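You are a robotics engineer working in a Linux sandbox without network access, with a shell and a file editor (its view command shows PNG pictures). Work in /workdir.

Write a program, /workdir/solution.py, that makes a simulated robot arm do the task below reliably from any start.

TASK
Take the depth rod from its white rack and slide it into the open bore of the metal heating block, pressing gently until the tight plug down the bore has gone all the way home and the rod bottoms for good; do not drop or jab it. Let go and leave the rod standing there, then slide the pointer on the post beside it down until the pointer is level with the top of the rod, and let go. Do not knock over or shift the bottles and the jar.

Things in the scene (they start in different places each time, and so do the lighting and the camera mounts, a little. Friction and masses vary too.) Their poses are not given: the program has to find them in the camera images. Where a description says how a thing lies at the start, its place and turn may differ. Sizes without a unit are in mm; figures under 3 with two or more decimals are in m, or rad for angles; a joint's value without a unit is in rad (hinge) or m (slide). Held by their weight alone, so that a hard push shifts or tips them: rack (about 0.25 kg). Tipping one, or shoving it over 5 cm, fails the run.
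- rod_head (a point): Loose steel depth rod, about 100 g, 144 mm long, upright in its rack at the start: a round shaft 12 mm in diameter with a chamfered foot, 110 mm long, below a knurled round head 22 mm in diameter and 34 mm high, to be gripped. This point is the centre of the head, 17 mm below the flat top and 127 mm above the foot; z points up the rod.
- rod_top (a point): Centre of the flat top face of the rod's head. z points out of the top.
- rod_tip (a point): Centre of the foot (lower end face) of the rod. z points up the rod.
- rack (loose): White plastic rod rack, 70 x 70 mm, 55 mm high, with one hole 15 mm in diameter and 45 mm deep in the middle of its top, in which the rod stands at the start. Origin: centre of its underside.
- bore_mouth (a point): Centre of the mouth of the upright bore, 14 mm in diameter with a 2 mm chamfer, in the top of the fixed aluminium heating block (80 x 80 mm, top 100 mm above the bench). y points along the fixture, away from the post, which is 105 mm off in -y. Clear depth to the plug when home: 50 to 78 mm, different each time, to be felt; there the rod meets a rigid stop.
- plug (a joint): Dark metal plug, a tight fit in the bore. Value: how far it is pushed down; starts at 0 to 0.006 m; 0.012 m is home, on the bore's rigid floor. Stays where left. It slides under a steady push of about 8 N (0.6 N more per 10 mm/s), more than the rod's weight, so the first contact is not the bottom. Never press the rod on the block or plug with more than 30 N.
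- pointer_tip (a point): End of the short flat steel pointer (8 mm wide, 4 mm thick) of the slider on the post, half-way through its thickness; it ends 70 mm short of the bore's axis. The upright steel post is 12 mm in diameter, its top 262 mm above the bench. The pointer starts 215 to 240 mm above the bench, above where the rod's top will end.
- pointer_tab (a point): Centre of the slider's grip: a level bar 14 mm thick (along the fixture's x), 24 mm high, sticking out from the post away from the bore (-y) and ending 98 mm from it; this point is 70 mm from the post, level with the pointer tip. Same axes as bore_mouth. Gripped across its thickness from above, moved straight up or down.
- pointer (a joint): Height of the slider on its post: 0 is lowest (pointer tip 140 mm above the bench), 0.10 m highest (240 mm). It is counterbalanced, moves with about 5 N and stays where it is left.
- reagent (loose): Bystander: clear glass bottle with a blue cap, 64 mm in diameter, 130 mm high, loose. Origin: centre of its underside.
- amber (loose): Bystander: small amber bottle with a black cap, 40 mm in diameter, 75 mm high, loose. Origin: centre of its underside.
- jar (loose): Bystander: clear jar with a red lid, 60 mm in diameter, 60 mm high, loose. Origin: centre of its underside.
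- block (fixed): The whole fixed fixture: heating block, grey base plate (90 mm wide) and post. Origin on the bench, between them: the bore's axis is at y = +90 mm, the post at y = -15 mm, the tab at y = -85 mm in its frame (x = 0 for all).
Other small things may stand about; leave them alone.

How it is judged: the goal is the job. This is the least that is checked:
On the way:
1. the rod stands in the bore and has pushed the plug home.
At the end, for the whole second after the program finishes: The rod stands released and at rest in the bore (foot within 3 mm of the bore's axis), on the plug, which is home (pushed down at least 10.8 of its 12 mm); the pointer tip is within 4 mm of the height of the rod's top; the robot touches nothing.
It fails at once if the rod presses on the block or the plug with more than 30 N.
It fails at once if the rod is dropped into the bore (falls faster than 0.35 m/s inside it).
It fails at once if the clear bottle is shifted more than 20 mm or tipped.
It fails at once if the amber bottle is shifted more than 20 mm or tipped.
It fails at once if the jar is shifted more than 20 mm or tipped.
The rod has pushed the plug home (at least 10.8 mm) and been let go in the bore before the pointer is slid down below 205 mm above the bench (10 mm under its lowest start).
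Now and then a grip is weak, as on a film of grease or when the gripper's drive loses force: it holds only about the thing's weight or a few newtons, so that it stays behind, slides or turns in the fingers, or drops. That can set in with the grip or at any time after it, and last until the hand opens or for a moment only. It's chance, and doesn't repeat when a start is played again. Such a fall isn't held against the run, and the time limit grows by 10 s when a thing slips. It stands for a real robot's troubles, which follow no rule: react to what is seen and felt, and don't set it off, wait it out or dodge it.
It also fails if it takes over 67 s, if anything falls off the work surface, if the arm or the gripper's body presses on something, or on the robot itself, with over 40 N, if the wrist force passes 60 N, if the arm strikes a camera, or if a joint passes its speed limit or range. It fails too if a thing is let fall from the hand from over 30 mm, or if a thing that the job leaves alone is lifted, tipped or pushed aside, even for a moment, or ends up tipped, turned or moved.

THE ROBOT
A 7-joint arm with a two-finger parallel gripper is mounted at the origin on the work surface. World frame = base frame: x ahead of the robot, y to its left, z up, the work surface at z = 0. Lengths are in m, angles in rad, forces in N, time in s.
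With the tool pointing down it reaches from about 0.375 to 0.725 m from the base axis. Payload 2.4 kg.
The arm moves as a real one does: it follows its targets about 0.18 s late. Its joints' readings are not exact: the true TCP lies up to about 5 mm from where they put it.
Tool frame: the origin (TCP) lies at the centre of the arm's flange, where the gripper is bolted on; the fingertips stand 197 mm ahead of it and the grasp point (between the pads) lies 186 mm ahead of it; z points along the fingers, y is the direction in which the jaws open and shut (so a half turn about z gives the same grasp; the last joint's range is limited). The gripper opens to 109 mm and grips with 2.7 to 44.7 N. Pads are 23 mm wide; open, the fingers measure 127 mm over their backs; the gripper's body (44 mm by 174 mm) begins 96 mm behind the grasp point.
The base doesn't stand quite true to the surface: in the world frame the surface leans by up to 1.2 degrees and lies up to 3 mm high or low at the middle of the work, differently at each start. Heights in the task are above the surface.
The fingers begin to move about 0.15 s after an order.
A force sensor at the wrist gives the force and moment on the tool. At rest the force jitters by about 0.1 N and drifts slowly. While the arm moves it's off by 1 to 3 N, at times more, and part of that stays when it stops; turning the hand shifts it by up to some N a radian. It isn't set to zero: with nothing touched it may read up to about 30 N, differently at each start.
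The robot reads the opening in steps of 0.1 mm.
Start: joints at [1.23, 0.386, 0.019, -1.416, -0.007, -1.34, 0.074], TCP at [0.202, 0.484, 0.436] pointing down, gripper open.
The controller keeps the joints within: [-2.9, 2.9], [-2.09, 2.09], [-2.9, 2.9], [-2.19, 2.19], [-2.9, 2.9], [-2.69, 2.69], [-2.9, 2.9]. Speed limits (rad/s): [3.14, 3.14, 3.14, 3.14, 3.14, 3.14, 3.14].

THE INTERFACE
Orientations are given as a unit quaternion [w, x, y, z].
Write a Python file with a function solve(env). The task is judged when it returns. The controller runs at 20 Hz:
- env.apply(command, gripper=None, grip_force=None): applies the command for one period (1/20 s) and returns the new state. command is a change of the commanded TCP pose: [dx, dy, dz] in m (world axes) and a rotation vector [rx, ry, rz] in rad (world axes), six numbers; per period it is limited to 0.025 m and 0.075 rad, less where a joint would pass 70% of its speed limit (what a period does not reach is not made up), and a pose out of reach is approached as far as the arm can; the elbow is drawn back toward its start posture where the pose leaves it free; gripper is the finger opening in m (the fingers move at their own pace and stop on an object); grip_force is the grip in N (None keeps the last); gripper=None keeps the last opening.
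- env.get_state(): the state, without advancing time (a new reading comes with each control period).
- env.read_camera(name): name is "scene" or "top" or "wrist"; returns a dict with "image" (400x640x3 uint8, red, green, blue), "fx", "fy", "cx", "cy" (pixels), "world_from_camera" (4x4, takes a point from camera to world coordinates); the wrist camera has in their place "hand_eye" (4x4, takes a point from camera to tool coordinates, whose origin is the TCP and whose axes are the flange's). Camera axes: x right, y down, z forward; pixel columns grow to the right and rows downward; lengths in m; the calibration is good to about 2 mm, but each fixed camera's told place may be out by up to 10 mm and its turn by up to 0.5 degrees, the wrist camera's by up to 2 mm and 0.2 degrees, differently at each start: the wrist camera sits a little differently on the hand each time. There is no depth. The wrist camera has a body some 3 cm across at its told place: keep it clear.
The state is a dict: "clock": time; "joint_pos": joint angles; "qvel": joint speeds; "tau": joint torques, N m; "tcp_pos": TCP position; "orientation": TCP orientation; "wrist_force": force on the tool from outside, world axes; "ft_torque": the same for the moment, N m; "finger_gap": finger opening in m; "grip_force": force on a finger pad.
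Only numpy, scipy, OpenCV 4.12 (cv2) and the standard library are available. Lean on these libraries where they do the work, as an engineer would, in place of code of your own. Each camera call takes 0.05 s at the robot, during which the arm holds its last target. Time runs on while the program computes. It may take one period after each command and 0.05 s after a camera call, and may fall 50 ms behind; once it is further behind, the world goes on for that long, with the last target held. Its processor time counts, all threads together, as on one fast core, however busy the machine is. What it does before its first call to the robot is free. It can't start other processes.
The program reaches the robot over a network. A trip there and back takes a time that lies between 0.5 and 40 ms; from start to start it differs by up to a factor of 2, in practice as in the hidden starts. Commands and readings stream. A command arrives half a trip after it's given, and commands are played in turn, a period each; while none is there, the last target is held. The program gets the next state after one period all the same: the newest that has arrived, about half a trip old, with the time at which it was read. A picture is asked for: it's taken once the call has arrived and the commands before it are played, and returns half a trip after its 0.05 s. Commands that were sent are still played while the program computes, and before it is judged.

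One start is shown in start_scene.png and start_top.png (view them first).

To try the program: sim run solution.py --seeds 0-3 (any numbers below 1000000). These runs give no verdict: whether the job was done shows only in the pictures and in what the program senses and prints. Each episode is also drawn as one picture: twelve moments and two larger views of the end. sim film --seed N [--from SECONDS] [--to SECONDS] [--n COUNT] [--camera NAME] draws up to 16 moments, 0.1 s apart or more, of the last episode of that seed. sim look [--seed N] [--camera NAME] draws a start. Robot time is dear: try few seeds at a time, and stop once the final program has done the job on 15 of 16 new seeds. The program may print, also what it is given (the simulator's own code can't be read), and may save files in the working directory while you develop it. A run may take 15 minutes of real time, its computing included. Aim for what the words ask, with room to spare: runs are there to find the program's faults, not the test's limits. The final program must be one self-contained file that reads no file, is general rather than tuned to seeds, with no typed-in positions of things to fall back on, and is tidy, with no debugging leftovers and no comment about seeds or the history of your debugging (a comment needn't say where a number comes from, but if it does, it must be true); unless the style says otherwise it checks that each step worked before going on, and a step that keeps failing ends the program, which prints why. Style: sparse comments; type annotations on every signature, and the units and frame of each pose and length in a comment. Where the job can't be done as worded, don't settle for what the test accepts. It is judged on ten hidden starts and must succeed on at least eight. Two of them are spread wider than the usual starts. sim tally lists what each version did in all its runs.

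```bash
cd /workdir; ls -la; sim --help; nproc; python3 -V
```

View /workdir/start_scene.png

View /workdir/start_top.png

```text
total 668
drwxr-xr-x  3 agent agent   4096 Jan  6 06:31 .
drwxr-xr-x 23 root  root    4096 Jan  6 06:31 ..
drwxr-xr-x  2 agent agent   4096 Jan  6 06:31 pics
-rw-r--r--  1 agent agent 328561 Jan  1  1970 start_scene.png
-rw-r--r--  1 agent agent 338580 Jan  1  1970 start_top.png
usage: sim [-h] {run,look,film,tally} ...

positional arguments:
  {run,look,film,tally}

options:
  -h, --help            show this help message and exit
4
Python 3.13.15
```

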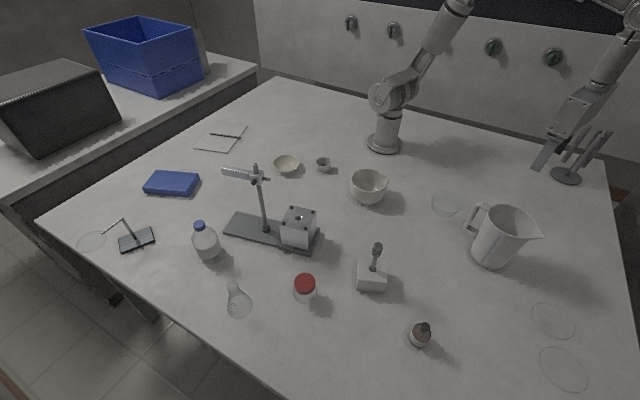

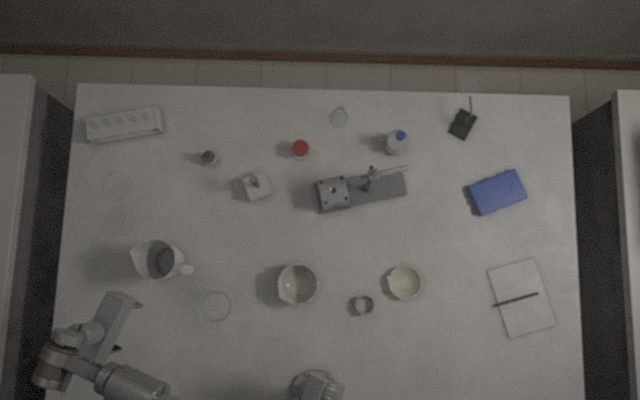

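```bash
cd /workdir; for c in run look film tally; do sim $c --help; done; ls pics; python3 -c "import numpy,scipy,cv2;print(numpy.__version__,scipy.__version__,cv2.__version__)"; pip list 2>/dev/null
```

```bash
cd /workdir; sim look --seed 1; sim look --seed 1 --camera wrist; ls pics
```

```text
usage: sim run [-h] [--seeds SEEDS] [--film] program

positional arguments:
  program

options:
  -h, --help     show this help message and exit
  --seeds SEEDS
  --film
usage: sim look [-h] [--seed SEED] [--camera CAMERA]

options:
  -h, --help       show this help message and exit
  --seed SEED
  --camera CAMERA
usage: sim film [-h] [--seed SEED] [--from START] [--to STOP] [--n N]
                [--camera CAMERA]

options:
  -h, --help       show this help message and exit
  --seed SEED
  --from START
  --to STOP
  --n N
  --camera CAMERA
usage: sim tally [-h] [program]

positional arguments:
  program

options:
  -h, --help  show this help message and exit
2.3.5 1.16.1 4.12.0
```

```text
picture: /workdir/pics/look_1.png
picture: /workdir/pics/look_2.png
look_1.png
look_2.png
```

View /workdir/pics/look_1.png

View /workdir/pics/look_2.png

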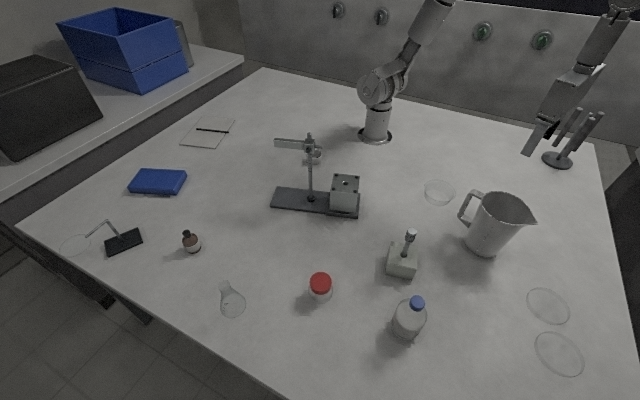

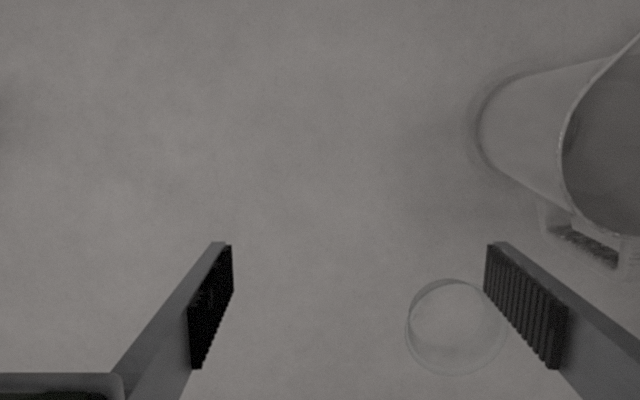

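```bash
cd /workdir; mkdir -p data dev; cat > dev/cap.py <<'E'
import numpy as np, pickle, os, time
def solve(env):
    s=env.get_state()
    d={'state':s}
    for n in ('scene','top','wrist'):
        d[n]=env.read_camera(n)
    d['top2']=env.read_camera('top')
    k=len([f for f in os.listdir('/workdir/data') if f.startswith('cap')])
    pickle.dump(d,open(f'/workdir/data/cap{time.time_ns()}.pkl','wb'))
    np.set_printoptions(precision=4,suppress=True)
    if k==0:
        print(s)
        for n in ('scene','top','wrist'): print(n,{a:b for a,b in d[n].items() if a!='image'})
E
sim run dev/cap.py --seeds 0-0; ls data pics
```

```text
seed 0: ran (1.63 s)
  peaks (forces smoothed over 0.04 s; joint_speed as a share of its limit): {'wrist_N': 0.04, 'joint_speed': 0.0}
  printed:
    {'clock': 0.0, 'joint_pos': array([ 1.2323,  0.3857,  0.0219, -1.4164, -0.0055, -1.3378,  0.0733]), 'qvel': array([ 0.0001, -0.0007,  0.0002,  0.0003,  0.0019,  0.0008,  0.0011]), 'tau': array([ -0.0861, -24.2649,  -1.109 ,  10.4037,  -0.3786,  -0.0191,
             0.0307]), 'tcp_pos': array([0.2001, 0.4858, 0.4357]), 'orientation': array([-0.0017,  0.8308,  0.5566, -0.0002]), 'wrist_force': array([  6.0531,  11.6967, -19.5961]), 'ft_torque': array([ 0.2759, -0.3557, -0.1287]), 'grip_force': 0.0, 'finger_gap': 0.108875}
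    scene {'fx': 299.27052933592336, 'fy': 299.27052933592336, 'cx': 319.6699954546382, 'cy': 197.64671679135301, 'world_from_camera': array([[-0.5018,  0.6283, -0.5945,  1.031 ],
           [ 0.8647,  0.3807, -0.3275,  0.2816],
           [ 0.0206, -0.6785, -0.7343,  0.7471],
           [ 0.    ,  0.    ,  0.    ,  1.    ]])}
    top {'fx': 524.6669448819761, 'fy': 524.6669448819761, 'cx': 311.8429378089377, 'cy': 198.55005354448642, 'world_from_camera': array([[-0.0102, -0.9887,  0.1494,  0.345 ],
           [-0.9999,  0.0116,  0.0088, -0.011 ],
           [-0.0104, -0.1492, -0.9887,  1.6272],
           [ 0.    ,  0.    ,  0.    ,  1.    ]])}
    wrist {'fx': 435.26532328364516, 'fy': 435.26532328364516, 'cx': 317.3132800812281, 'cy': 202.88238292017658, 'hand_eye': array([[-0.    , -0.9698, -0.2439,  0.0729],
           [ 1.    , -0.0003,  0.0011, -0.0188],
           [-0.0011, -0.2439,  0.9698,  0.0201],
           [ 0.    ,  0.    ,  0.    ,  1.    ]])}
1 run
data:
cap1799217159131412158.pkl

pics:
look_1.png
look_2.png
```

```bash
cd /workdir; sim run dev/cap.py --seeds 1-15 | grep -v peaks; cat > dev/mont.py <<'E'
import pickle,glob,cv2,numpy as np
fs=sorted(glob.glob('/workdir/data/cap*.pkl'))
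D=[pickle.load(open(f,'rb')) for f in fs]
for n,crop in (('top',(slice(70,340),slice(110,530))),('scene',(slice(90,380),slice(120,540)))):
    ims=[]
    for i,d in enumerate(D):
        im=d[n]['image'][crop][...,::-1].astype(float); im=np.clip(im*200/np.percentile(im,90),0,255).astype(np.uint8).copy()
        cv2.putText(im,str(i),(5,20),0,.7,(0,0,255),2); ims.append(im)
    cv2.imwrite(f'/workdir/pics/m_{n}.png',np.vstack([np.hstack(ims[r*4:r*4+4]) for r in range(4)]))
E
python3 dev/mont.py
```

View /workdir/pics/m_top.png

View /workdir/pics/m_scene.png

```text
seed 1: ran (1.63 s)
seed 2: ran (1.6 s)
seed 3: ran (1.6 s)
seed 4: ran (1.63 s)
seed 5: ran (1.62 s)
seed 6: ran (1.59 s)
seed 7: ran (1.62 s)
seed 8: ran (1.62 s)
seed 9: ran (1.59 s)
seed 10: ran (1.65 s)
seed 11: ran (1.62 s)
seed 12: ran (1.66 s)
seed 13: ran (1.63 s)
seed 14: ran (1.66 s)
seed 15: ran (1.63 s)
15 run
```

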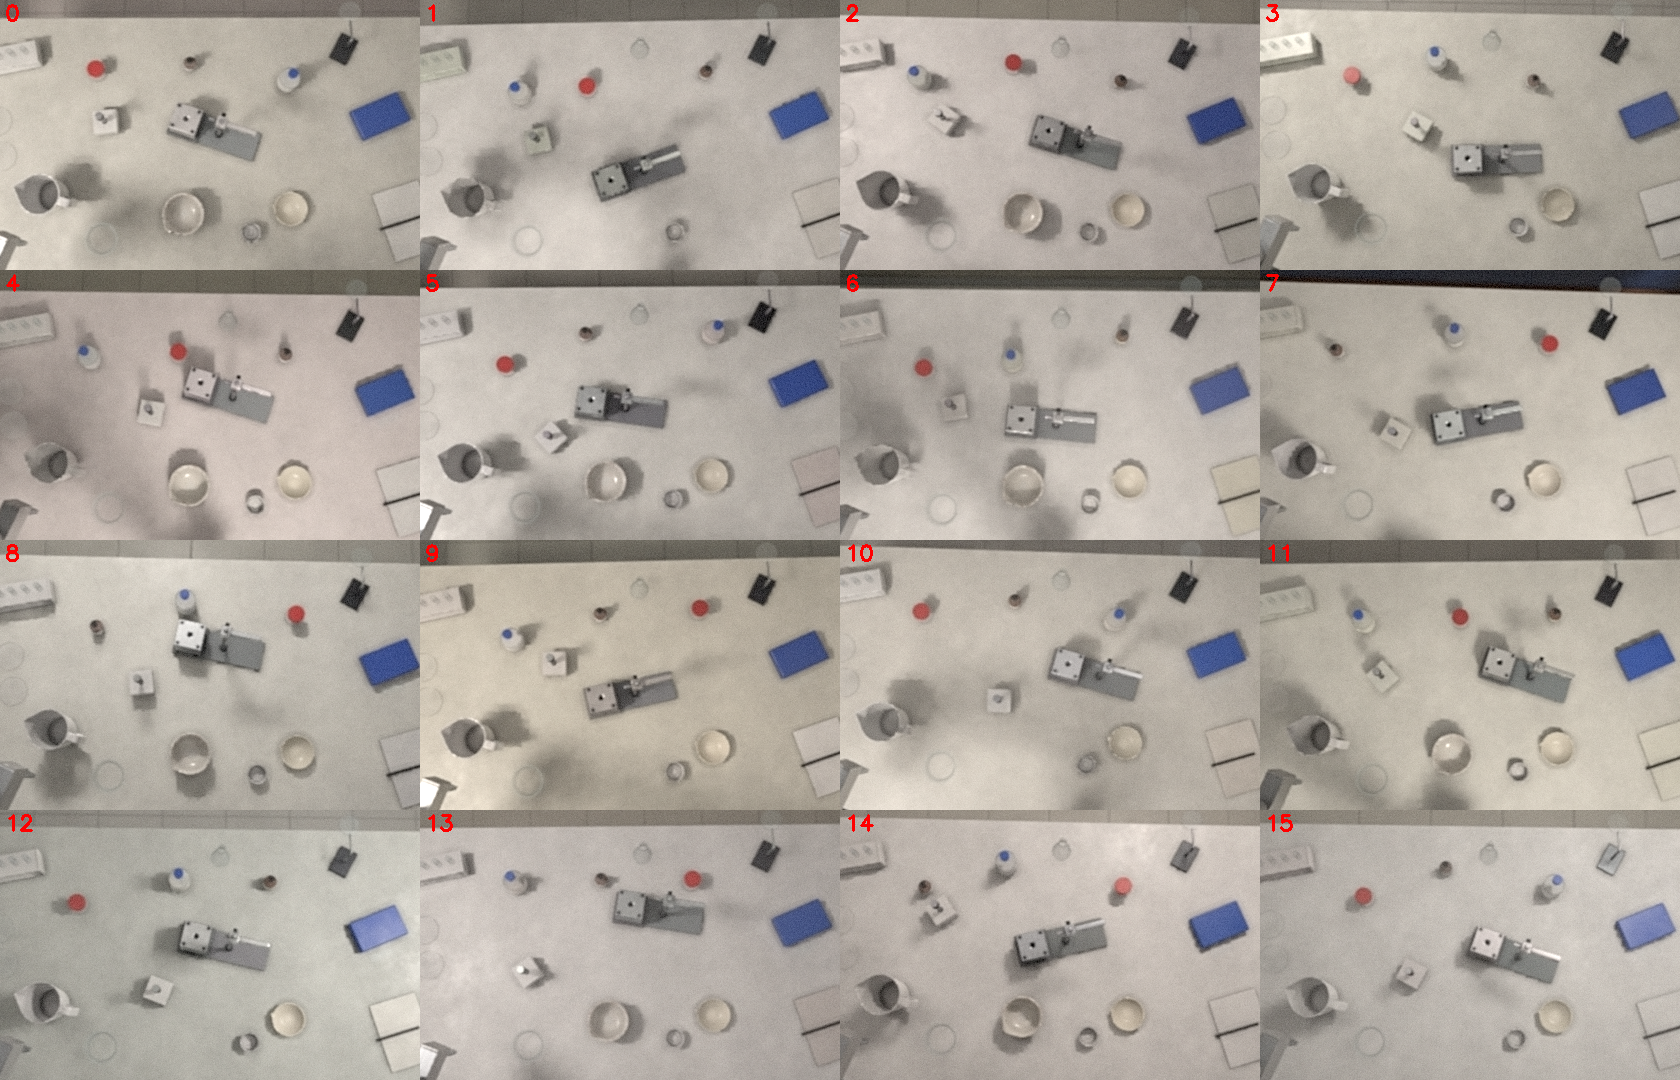

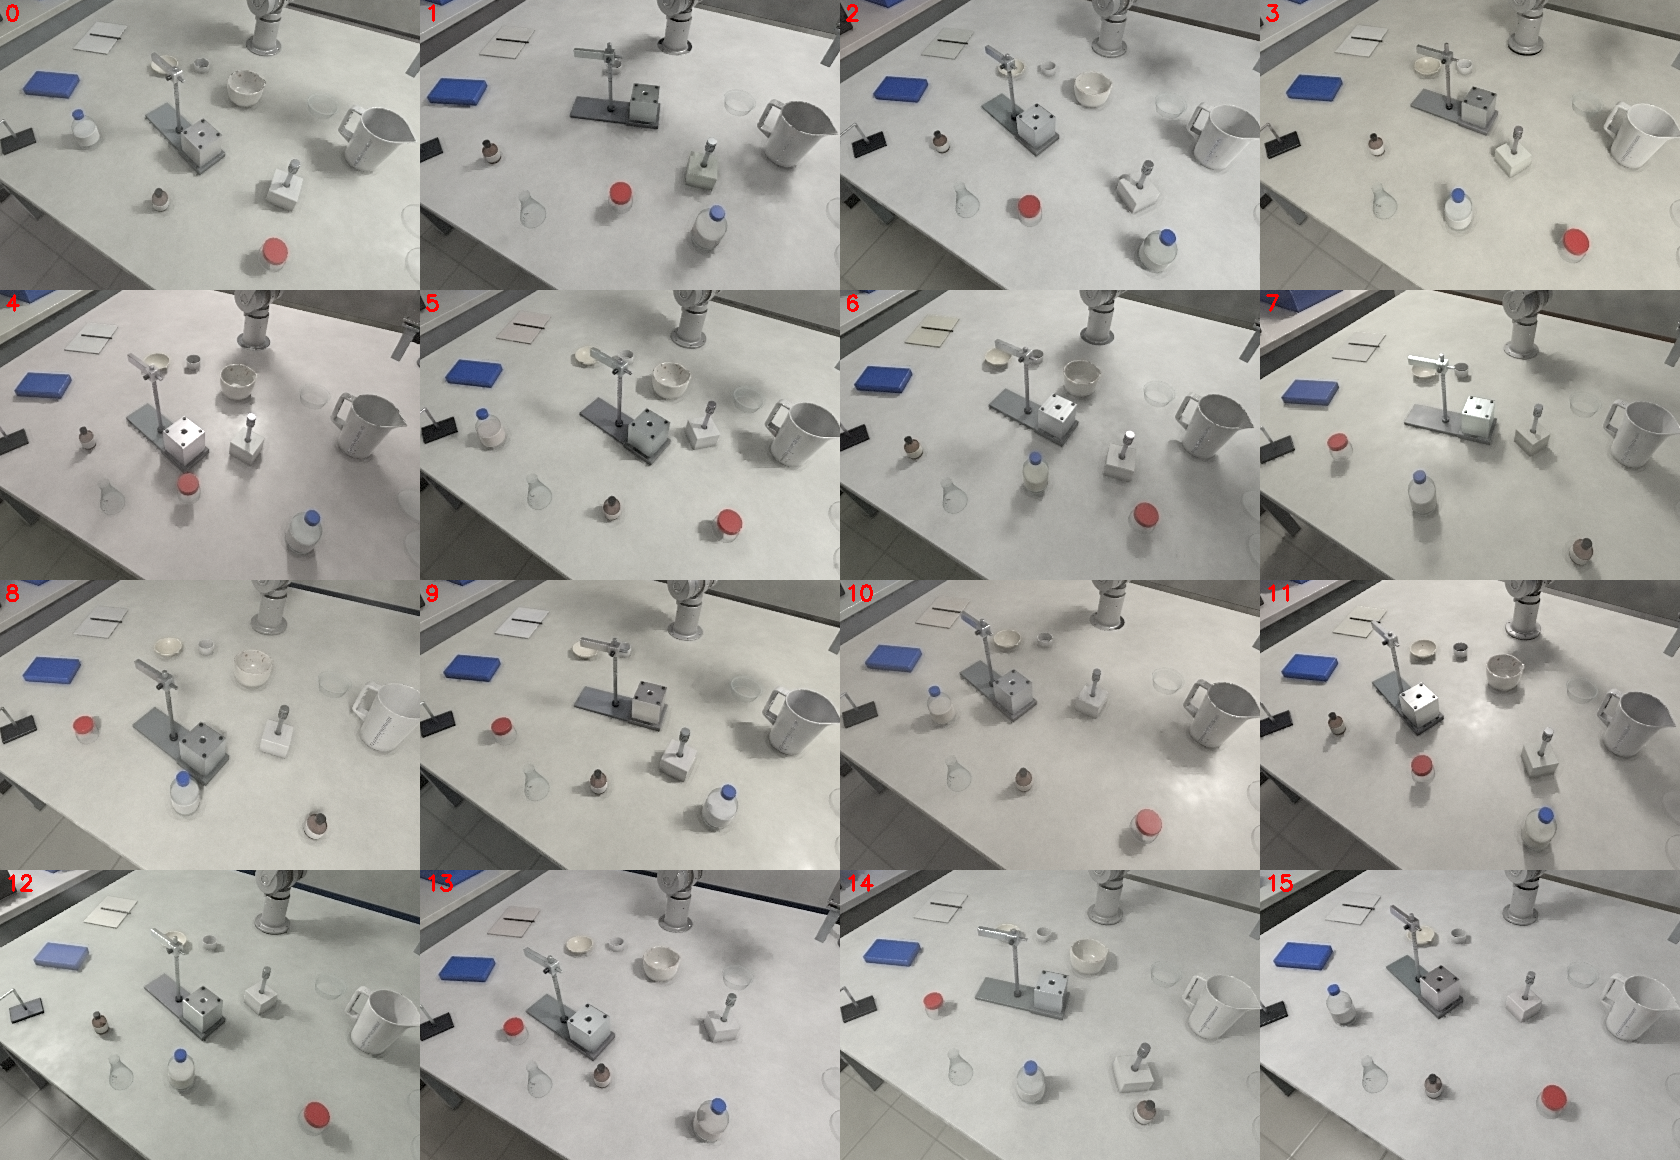

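```bash
cd /workdir; cat > dev/z.py <<'E'
import pickle,glob,cv2,numpy as np
fs=sorted(glob.glob('/workdir/data/cap*.pkl'))
D=[pickle.load(open(f,'rb')) for f in fs]
rows=[]
for i in (0,6,10):
    r=[]
    for n,crop in (('top',(slice(140,280),slice(190,430))),('scene',(slice(120,310),slice(210,440)))):
        im=D[i][n]['image'][crop][...,::-1].astype(float); im=np.clip(im*200/np.percentile(im,90),0,255).astype(np.uint8)
        s=480/im.shape[0]; r.append(cv2.resize(im,(int(im.shape[1]*s),480),interpolation=cv2.INTER_CUBIC))
    rows.append(np.hstack(r))
cv2.imwrite('/workdir/pics/z.png',np.vstack(rows))
np.set_printoptions(precision=4,suppress=True)
for d in D: print(d['wrist']['hand_eye'][:3,3],d['wrist']['hand_eye'][:3,2],round(d['wrist']['fx']),d['top']['world_from_camera'][:3,3],d['scene']['world_from_camera'][:3,3],np.std(d['top']['image'].astype(float)-d['top2']['image']).round(2),np.median(d['top']['image']), d['state']['tcp_pos'])
E
python3 dev/z.py
```

View /workdir/pics/z.png

```text
[ 0.0729 -0.0188  0.0201] [-0.2439  0.0011  0.9698] 435 [ 0.345  -0.011   1.6272] [1.031  0.2816 0.7471] 4.03 101.0 [0.2001 0.4858 0.4357]
[ 0.0729 -0.0188  0.0201] [-0.2439  0.0011  0.9698] 435 [0.3483 0.0207 1.6468] [1.0472 0.2681 0.6925] 4.47 109.0 [0.1999 0.4851 0.4334]
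[ 0.0729 -0.0188  0.0201] [-0.2439  0.0011  0.9698] 435 [0.33   0.0105 1.6533] [1.0456 0.2906 0.7274] 4.43 101.0 [0.2019 0.4844 0.4346]
[ 0.0729 -0.0188  0.0201] [-0.2439  0.0011  0.9698] 435 [0.3167 0.0082 1.6456] [1.0348 0.2805 0.7337] 4.14 101.0 [0.2023 0.4849 0.4356]
[ 0.0729 -0.0188  0.0201] [-0.2439  0.0011  0.9698] 435 [0.3438 0.0118 1.6482] [1.054  0.3111 0.7246] 4.05 105.0 [0.1998 0.4853 0.4356]
[ 0.0729 -0.0188  0.0201] [-0.2439  0.0011  0.9698] 435 [0.3355 0.0008 1.6316] [1.0393 0.267  0.7306] 4.55 103.0 [0.1998 0.4852 0.4346]
[ 0.0729 -0.0188  0.0201] [-0.2439  0.0011  0.9698] 435 [ 0.3834 -0.0018  1.6426] [1.044  0.2832 0.7305] 4.13 112.0 [0.2001 0.486  0.4343]
[ 0.0729 -0.0188  0.0201] [-0.2439  0.0011  0.9698] 435 [0.3658 0.0269 1.6441] [1.0698 0.292  0.6958] 5.29 108.0 [0.1997 0.4848 0.4346]
[ 0.0729 -0.0188  0.0201] [-0.2439  0.0011  0.9698] 435 [ 0.3039 -0.0185  1.6258] [1.0153 0.2663 0.711 ] 4.03 103.0 [0.2024 0.4849 0.4357]
[ 0.0729 -0.0188  0.0201] [-0.2439  0.0011  0.9698] 435 [0.3591 0.0313 1.6512] [1.0453 0.3041 0.7031] 4.2 101.0 [0.1996 0.4847 0.4347]
[ 0.0729 -0.0188  0.0201] [-0.2439  0.0011  0.9698] 435 [ 0.3837 -0.0049  1.6565] [1.044  0.293  0.7219] 4.19 105.0 [0.2    0.4857 0.4356]
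[ 0.0729 -0.0188  0.0201] [-0.2439  0.0011  0.9698] 435 [0.316  0.0205 1.6502] [1.0191 0.3121 0.7225] 4.2 102.0 [0.2022 0.4843 0.4334]
[ 0.0729 -0.0188  0.0201] [-0.2439  0.0011  0.9698] 435 [0.3189 0.0425 1.6333] [1.0262 0.3058 0.7387] 4.15 100.0 [0.2019 0.4838 0.4346]
[ 0.0729 -0.0188  0.0201] [-0.2439  0.0011  0.9698] 435 [0.3783 0.0071 1.6545] [1.0623 0.2886 0.7237] 4.28 102.0 [0.2    0.4856 0.4357]
[ 0.0729 -0.0188  0.0201] [-0.2439  0.0011  0.9698] 435 [0.3395 0.0333 1.64  ] [1.0417 0.2882 0.7208] 4.35 100.0 [0.2021 0.4844 0.4356]
[ 0.0729 -0.0188  0.0201] [-0.2439  0.0011  0.9698] 435 [ 0.3277 -0.0039  1.6475] [1.0288 0.255  0.7117] 4.2 101.0 [0.2021 0.485  0.4357]
```

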